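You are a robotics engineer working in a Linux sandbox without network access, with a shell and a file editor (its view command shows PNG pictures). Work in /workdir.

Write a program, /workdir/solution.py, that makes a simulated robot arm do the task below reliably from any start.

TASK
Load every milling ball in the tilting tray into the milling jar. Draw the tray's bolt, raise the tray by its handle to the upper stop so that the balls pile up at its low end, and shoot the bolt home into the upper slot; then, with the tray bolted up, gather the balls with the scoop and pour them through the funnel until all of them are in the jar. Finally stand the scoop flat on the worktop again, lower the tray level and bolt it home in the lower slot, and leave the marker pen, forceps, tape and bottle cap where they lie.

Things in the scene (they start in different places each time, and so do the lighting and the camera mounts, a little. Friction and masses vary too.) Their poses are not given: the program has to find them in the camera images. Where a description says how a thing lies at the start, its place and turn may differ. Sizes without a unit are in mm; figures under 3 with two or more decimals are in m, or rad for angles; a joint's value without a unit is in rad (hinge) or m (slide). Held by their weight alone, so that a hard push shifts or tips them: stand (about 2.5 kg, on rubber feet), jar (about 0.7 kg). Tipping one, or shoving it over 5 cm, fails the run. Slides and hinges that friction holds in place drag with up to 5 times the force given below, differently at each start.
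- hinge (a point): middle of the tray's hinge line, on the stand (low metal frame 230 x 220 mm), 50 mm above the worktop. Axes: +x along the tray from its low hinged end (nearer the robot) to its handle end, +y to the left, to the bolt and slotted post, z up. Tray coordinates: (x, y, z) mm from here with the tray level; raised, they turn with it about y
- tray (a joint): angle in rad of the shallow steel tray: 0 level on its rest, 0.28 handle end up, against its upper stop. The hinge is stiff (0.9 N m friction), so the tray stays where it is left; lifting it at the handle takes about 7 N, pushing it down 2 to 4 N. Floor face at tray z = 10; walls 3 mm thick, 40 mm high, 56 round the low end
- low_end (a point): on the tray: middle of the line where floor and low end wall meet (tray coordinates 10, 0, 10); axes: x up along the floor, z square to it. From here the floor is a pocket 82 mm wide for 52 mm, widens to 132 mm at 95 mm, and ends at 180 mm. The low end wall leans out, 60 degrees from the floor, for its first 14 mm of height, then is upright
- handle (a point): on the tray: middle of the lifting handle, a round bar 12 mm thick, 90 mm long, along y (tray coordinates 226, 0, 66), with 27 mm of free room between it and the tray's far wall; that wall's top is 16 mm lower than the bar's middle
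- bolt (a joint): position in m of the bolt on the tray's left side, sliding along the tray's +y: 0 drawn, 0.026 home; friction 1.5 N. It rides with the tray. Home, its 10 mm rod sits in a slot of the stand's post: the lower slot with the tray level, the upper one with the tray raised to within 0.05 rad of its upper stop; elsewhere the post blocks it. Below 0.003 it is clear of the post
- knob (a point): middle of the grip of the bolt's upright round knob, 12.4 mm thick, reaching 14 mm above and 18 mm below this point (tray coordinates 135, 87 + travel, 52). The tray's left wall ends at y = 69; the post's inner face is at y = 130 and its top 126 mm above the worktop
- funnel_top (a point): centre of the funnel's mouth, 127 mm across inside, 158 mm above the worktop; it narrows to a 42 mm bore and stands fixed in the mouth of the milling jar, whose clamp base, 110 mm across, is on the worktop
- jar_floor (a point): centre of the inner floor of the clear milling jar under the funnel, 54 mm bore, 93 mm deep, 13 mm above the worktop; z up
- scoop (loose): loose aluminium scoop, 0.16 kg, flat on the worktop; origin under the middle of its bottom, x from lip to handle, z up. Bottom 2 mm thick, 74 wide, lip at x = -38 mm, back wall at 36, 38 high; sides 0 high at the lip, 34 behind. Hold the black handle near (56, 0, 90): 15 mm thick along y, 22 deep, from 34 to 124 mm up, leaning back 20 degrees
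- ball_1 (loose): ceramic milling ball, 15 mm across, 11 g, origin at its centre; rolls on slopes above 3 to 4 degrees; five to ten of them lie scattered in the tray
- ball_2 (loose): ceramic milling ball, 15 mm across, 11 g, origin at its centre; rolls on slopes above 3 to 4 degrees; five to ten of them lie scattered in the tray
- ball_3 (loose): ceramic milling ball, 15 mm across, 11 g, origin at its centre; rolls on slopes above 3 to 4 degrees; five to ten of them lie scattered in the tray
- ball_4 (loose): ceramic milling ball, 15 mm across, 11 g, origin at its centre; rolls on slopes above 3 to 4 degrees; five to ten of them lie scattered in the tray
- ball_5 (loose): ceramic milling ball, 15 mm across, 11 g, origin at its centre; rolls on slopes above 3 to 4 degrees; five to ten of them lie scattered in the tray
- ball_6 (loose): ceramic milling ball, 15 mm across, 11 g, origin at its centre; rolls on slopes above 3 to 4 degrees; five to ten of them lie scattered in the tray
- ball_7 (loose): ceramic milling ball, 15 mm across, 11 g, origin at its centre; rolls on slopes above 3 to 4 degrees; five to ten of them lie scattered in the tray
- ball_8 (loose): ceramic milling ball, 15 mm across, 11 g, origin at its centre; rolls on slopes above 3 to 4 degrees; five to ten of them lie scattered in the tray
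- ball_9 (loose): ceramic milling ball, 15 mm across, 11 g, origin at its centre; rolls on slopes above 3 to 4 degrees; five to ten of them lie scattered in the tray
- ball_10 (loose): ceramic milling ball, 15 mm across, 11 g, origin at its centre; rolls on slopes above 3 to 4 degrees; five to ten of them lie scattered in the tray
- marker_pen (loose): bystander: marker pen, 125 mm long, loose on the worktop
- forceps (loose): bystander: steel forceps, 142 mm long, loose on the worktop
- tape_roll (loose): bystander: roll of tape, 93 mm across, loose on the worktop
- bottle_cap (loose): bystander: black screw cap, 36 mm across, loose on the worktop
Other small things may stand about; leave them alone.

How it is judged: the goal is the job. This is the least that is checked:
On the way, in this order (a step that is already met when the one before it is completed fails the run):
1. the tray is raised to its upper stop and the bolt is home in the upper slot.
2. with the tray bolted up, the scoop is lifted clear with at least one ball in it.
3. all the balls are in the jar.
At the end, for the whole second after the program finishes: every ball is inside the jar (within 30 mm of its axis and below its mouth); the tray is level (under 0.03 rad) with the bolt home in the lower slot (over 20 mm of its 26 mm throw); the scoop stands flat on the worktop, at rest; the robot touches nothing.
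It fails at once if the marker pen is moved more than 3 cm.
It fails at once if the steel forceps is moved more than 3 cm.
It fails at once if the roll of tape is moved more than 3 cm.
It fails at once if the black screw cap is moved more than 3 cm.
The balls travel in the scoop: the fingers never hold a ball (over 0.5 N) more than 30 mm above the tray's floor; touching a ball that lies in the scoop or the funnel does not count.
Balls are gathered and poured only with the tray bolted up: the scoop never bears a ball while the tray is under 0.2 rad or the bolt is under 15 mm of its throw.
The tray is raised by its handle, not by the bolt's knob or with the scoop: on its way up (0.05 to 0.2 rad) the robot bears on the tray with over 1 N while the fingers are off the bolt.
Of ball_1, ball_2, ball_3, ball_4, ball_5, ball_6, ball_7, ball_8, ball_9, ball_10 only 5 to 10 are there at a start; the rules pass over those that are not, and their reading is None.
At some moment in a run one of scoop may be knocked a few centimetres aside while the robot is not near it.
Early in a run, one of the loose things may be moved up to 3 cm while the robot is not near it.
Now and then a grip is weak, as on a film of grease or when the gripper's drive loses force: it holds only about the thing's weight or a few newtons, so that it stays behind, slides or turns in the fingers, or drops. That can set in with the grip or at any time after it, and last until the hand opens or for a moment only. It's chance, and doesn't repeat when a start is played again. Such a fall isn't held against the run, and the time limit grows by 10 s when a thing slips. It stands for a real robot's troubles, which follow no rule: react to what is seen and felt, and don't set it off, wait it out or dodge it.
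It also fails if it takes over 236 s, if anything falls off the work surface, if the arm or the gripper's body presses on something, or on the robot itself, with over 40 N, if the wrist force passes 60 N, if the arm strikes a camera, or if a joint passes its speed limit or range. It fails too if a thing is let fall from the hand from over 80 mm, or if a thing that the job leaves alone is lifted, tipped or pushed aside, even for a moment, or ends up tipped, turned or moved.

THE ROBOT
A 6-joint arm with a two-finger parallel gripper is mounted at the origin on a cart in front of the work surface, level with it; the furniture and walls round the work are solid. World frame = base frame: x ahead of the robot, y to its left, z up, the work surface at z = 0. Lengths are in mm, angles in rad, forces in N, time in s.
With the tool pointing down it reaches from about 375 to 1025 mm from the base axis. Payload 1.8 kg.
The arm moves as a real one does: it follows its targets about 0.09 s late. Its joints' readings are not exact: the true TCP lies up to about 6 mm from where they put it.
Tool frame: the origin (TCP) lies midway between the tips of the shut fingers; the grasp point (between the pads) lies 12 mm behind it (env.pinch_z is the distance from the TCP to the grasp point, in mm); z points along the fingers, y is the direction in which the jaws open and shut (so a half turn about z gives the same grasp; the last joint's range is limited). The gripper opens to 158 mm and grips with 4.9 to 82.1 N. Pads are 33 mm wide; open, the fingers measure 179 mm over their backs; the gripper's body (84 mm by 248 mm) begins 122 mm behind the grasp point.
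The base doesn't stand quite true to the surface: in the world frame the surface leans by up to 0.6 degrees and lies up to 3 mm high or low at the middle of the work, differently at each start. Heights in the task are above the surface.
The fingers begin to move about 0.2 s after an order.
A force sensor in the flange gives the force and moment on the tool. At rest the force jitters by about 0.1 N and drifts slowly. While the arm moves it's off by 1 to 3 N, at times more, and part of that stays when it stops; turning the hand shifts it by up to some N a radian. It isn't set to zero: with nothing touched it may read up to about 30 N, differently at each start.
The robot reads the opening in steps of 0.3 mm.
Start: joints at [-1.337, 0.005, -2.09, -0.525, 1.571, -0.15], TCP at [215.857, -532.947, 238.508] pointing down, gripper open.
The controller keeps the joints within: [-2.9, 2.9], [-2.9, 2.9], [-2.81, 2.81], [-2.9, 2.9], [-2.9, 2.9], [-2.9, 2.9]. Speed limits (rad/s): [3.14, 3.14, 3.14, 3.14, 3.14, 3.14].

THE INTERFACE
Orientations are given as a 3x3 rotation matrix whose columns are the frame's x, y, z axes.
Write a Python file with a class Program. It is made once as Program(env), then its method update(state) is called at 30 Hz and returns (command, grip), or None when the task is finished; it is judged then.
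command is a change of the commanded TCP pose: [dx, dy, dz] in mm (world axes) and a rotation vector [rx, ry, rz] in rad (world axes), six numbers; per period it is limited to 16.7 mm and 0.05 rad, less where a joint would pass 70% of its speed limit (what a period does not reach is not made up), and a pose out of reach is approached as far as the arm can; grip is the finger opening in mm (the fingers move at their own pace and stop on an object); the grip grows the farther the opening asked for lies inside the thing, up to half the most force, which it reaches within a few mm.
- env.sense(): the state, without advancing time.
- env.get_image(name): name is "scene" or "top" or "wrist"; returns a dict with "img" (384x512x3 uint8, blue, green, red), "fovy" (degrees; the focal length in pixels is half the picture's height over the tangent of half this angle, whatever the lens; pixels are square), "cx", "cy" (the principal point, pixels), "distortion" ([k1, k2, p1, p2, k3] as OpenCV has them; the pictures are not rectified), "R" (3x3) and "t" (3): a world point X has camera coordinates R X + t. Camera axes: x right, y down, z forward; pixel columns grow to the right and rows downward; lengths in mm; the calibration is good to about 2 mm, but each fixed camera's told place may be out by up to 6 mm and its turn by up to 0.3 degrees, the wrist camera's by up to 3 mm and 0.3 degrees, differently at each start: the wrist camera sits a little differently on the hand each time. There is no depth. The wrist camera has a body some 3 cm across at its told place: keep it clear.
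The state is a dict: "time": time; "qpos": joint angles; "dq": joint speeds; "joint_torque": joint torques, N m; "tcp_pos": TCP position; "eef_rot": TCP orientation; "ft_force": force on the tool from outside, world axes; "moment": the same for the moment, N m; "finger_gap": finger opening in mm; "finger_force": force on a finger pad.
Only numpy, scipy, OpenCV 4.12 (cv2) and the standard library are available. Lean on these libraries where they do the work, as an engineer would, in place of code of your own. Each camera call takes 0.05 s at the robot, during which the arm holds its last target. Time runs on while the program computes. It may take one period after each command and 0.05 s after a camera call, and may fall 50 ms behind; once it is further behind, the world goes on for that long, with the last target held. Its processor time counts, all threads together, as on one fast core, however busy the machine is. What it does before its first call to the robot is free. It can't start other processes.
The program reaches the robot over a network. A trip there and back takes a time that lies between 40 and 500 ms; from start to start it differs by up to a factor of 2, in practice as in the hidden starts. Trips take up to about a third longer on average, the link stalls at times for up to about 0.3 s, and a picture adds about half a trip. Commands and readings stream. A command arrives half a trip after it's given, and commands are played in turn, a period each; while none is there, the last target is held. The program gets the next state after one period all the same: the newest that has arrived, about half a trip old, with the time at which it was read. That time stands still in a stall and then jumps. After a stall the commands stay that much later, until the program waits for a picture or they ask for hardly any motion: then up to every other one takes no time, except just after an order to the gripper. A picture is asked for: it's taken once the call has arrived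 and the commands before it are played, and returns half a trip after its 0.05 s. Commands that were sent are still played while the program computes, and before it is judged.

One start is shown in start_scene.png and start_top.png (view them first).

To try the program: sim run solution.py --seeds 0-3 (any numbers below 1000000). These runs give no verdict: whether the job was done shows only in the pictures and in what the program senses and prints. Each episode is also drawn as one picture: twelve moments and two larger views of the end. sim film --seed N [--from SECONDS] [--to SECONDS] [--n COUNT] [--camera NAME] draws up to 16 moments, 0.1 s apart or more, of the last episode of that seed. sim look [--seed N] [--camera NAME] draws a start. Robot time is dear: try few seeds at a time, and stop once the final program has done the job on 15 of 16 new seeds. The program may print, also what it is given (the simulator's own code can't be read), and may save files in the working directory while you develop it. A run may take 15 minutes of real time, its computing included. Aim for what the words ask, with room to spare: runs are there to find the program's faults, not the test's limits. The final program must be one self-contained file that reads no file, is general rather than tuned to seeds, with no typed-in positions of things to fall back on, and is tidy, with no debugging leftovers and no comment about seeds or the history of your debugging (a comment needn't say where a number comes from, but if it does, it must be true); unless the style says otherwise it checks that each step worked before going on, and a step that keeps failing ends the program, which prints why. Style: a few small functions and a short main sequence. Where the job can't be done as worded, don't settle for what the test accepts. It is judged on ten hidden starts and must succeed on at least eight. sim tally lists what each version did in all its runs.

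View /workdir/start_scene.png

View /workdir/start_top.png

```bash
cd /workdir; ls -la; sim --help; sim run --help; sim look --help; sim film --help; nproc; python3 -c "import cv2,scipy,numpy;print(cv2.__version__,scipy.__version__,numpy.__version__)"
```

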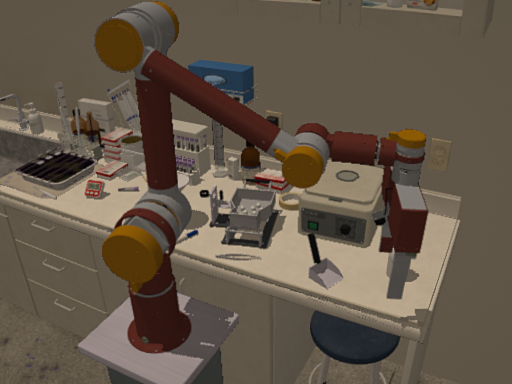

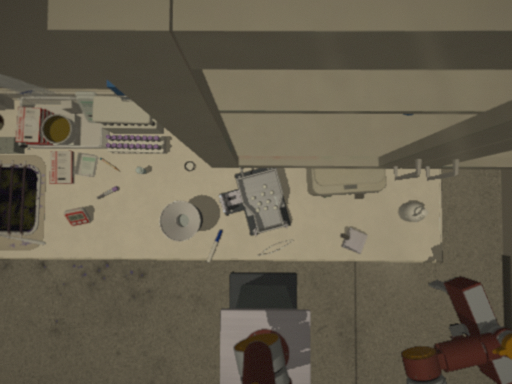

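```text
total 512
drwxr-xr-x  3 agent agent   4096 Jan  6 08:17 .
drwxr-xr-x 23 root  root    4096 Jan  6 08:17 ..
drwxr-xr-x  2 agent agent   4096 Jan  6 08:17 pics
-rw-r--r--  1 agent agent 260789 Jan  1  1970 start_scene.png
-rw-r--r--  1 agent agent 246869 Jan  1  1970 start_top.png
usage: sim [-h] {run,look,film,tally} ...

positional arguments:
  {run,look,film,tally}

options:
  -h, --help            show this help message and exit
usage: sim run [-h] [--seeds SEEDS] [--film] program

positional arguments:
  program

options:
  -h, --help     show this help message and exit
  --seeds SEEDS
  --film
usage: sim look [-h] [--seed SEED] [--camera CAMERA]

options:
  -h, --help       show this help message and exit
  --seed SEED
  --camera CAMERA
usage: sim film [-h] [--seed SEED] [--from START] [--to STOP] [--n N]
                [--camera CAMERA]

options:
  -h, --help       show this help message and exit
  --seed SEED
  --from START
  --to STOP
  --n N
  --camera CAMERA
4
4.12.0 1.16.1 2.3.5
```

```bash
cd /workdir; for s in 0 1 2 3 4 5; do sim look --seed $s; done; sim look --seed 0 --camera wrist; ls -la pics; sim tally
```

```text
picture: /workdir/pics/look_1.png
picture: /workdir/pics/look_2.png
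picture: /workdir/pics/look_3.png
picture: /workdir/pics/look_4.png
picture: /workdir/pics/look_5.png
picture: /workdir/pics/look_6.png
picture: /workdir/pics/look_7.png
total 1872
drwxr-xr-x 2 agent agent   4096 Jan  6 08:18 .
drwxr-xr-x 3 agent agent   4096 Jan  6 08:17 ..
-rw-r--r-- 1 agent agent 257808 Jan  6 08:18 look_1.png
-rw-r--r-- 1 agent agent 264787 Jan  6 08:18 look_2.png
-rw-r--r-- 1 agent agent 267851 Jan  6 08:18 look_3.png
-rw-r--r-- 1 agent agent 272658 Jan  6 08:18 look_4.png
-rw-r--r-- 1 agent agent 268515 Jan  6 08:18 look_5.png
-rw-r--r-- 1 agent agent 281235 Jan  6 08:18 look_6.png
-rw-r--r-- 1 agent agent 285565 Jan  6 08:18 look_7.png
no runs yet
```

```bash
cd /workdir; for s in 0 1 2 3 4 5; do sim look --seed $s --camera top; done; python3 -c "
import cv2,numpy as np
def m(ids,n):
    im=[cv2.imread(f'pics/look_{i}.png') for i in ids]
    cv2.imwrite(n,np.vstack([np.hstack(im[:3]),np.hstack(im[3:])]))
m(range(1,7),'a.png');m(range(8,14),'b.png')"
```

View /workdir/a.png

View /workdir/b.png

View /workdir/pics/look_7.png

```text
picture: /workdir/pics/look_8.png
picture: /workdir/pics/look_9.png
picture: /workdir/pics/look_10.png
picture: /workdir/pics/look_11.png
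picture: /workdir/pics/look_12.png
picture: /workdir/pics/look_13.png
```

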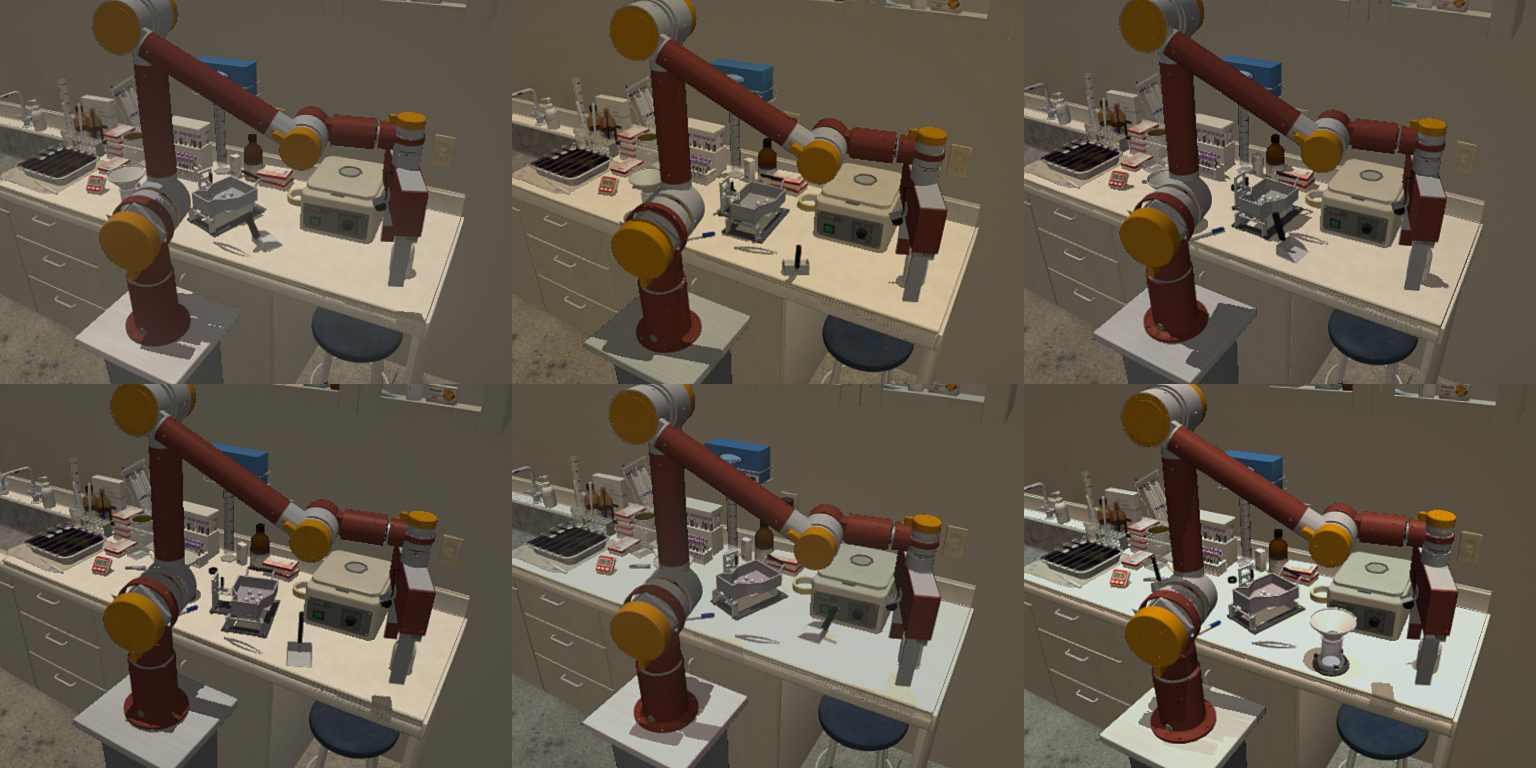

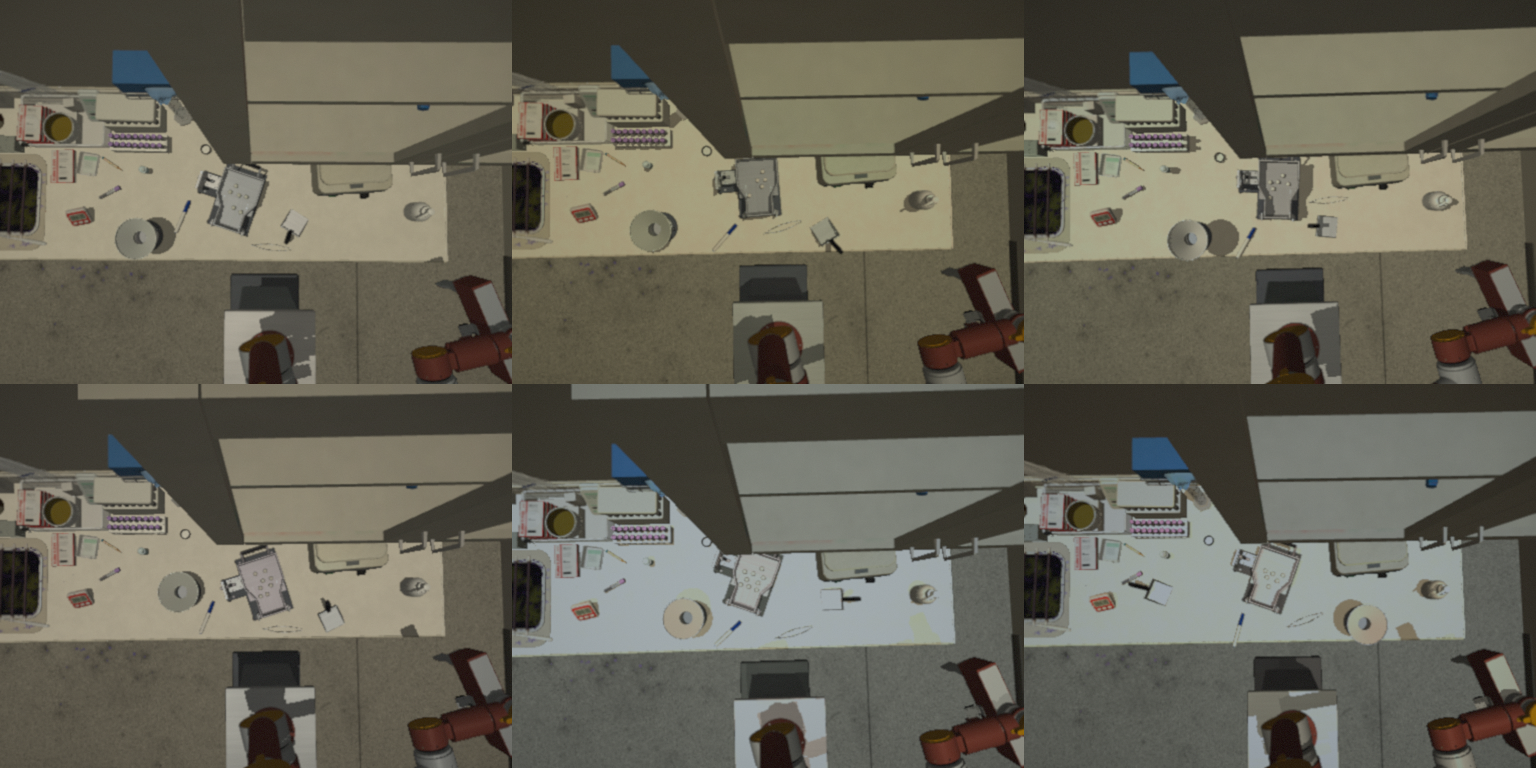

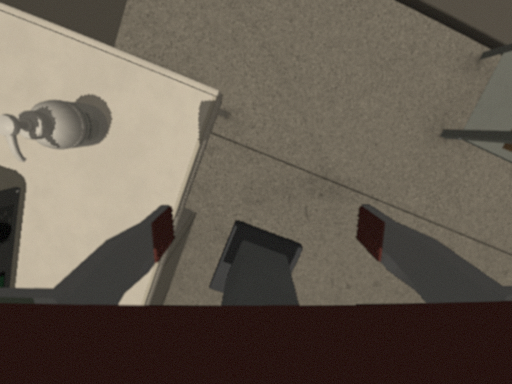

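```bash
mkdir -p /workdir/dev && cd /workdir; cat > dev/p0.py <<'E'
import numpy as np,pickle
np.set_printoptions(precision=4,suppress=True)
class Program:
    def __init__(s,env):
        s.env=env;st=env.sense();print(st,env.pinch_z,[a for a in dir(env) if a[0]!='_'])
        o={}
        for n in('scene','top','wrist'):
            c=env.get_image(n);o[n]=c;print(n,{k:v for k,v in c.items() if k!='img'},'pos',-np.array(c['R']).T@c['t'],env.sense()['time'])
        R=np.array(st['eef_rot']);print(R.T@(-np.array(c['R']).T@c['t']-st['tcp_pos']),R.T@np.array(c['R']).T)
        pickle.dump(o,open('/workdir/dev/p0.pkl','wb'))
    def update(s,st): return None
E
sim run dev/p0.py --seeds 0
```

```text
seed 0: ran (1.9 s)
  peaks (forces smoothed over 0.04 s; joint_speed as a share of its limit): {'wrist_N': 0.12, 'joint_speed': 0.0}
  printed:
    {'time': 0.0, 'qpos': array([-1.3364,  0.0055, -2.0905, -0.5183,  1.5709, -0.1505]), 'dq': array([-0.0024, -0.0006,  0.0002, -0.0017, -0.0051,  0.0003]), 'joint_torque': array([ -0.0639, -38.1803,  30.9845,  -5.5241,  -0.0148,   0.011 ]), 'tcp_pos': array([ 215.4073, -530.8484,  237.0605]), 'eef_rot': array([[ 0.3754, -0.9269, -0.0015],
           [-0.9268, -0.3754,  0.0067],
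           [-0.0068, -0.0011, -1.    ]]), 'ft_force': array([  4.4068,   8.1903, -13.701 ]), 'moment': array([ 0.2594, -0.0227,  0.0707]), 'finger_force': 0.0, 'finger_gap': 157.92} 11.5 ['MotionError', 'get_image', 'pinch_z', 'sense']
    scene {'fovy': 40.757205834743125, 'cx': 250.27655476746722, 'cy': 191.22577342508066, 'distortion': array([-0.1496,  0.    ,  0.    ,  0.    ,  0.    ]), 'R': array([[ 0.4761, -0.8787, -0.0341],
           [-0.4357, -0.202 , -0.8771],
           [ 0.7639,  0.4325, -0.479 ]]), 't': array([-242.2458,  348.5575, 1338.8701])} pos [-755.5278 -721.4461  938.8513] 0.1417
    top {'fovy': 49.309128895269716, 'cx': 254.7941509588892, 'cy': 186.65076536626594, 'distortion': array([0.0205, 0.    , 0.    , 0.    , 0.    ]), 'R': array([[ 0.0027, -1.    , -0.0041],
           [-0.9985, -0.0025, -0.0554],
           [ 0.0553,  0.0043, -0.9985]]), 't': array([  53.4106,  588.8391, 1466.4007])} pos [ 506.6275   48.586  1496.958 ] 0.375
    wrist {'fovy': 69.4667174265845, 'cx': 253.4431680576611, 'cy': 191.57027019924953, 'distortion': array([-0.0338,  0.    ,  0.    ,  0.    ,  0.    ]), 'R': array([[-0.9266, -0.376 , -0.0014],
           [-0.3662,  0.9015,  0.2306],
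           [-0.0854,  0.2142, -0.973 ]]), 't': array([ 10.5574, 526.9683, 600.9437])} pos [ 254.0962 -599.8269  463.2313] 0.5583
    [  76.9205  -10.2121 -226.6871] [[ 0.0007 -0.9746 -0.224 ]
     [ 1.      0.0007 -0.0002]
     [ 0.0003 -0.224   0.9746]]
1 run
```

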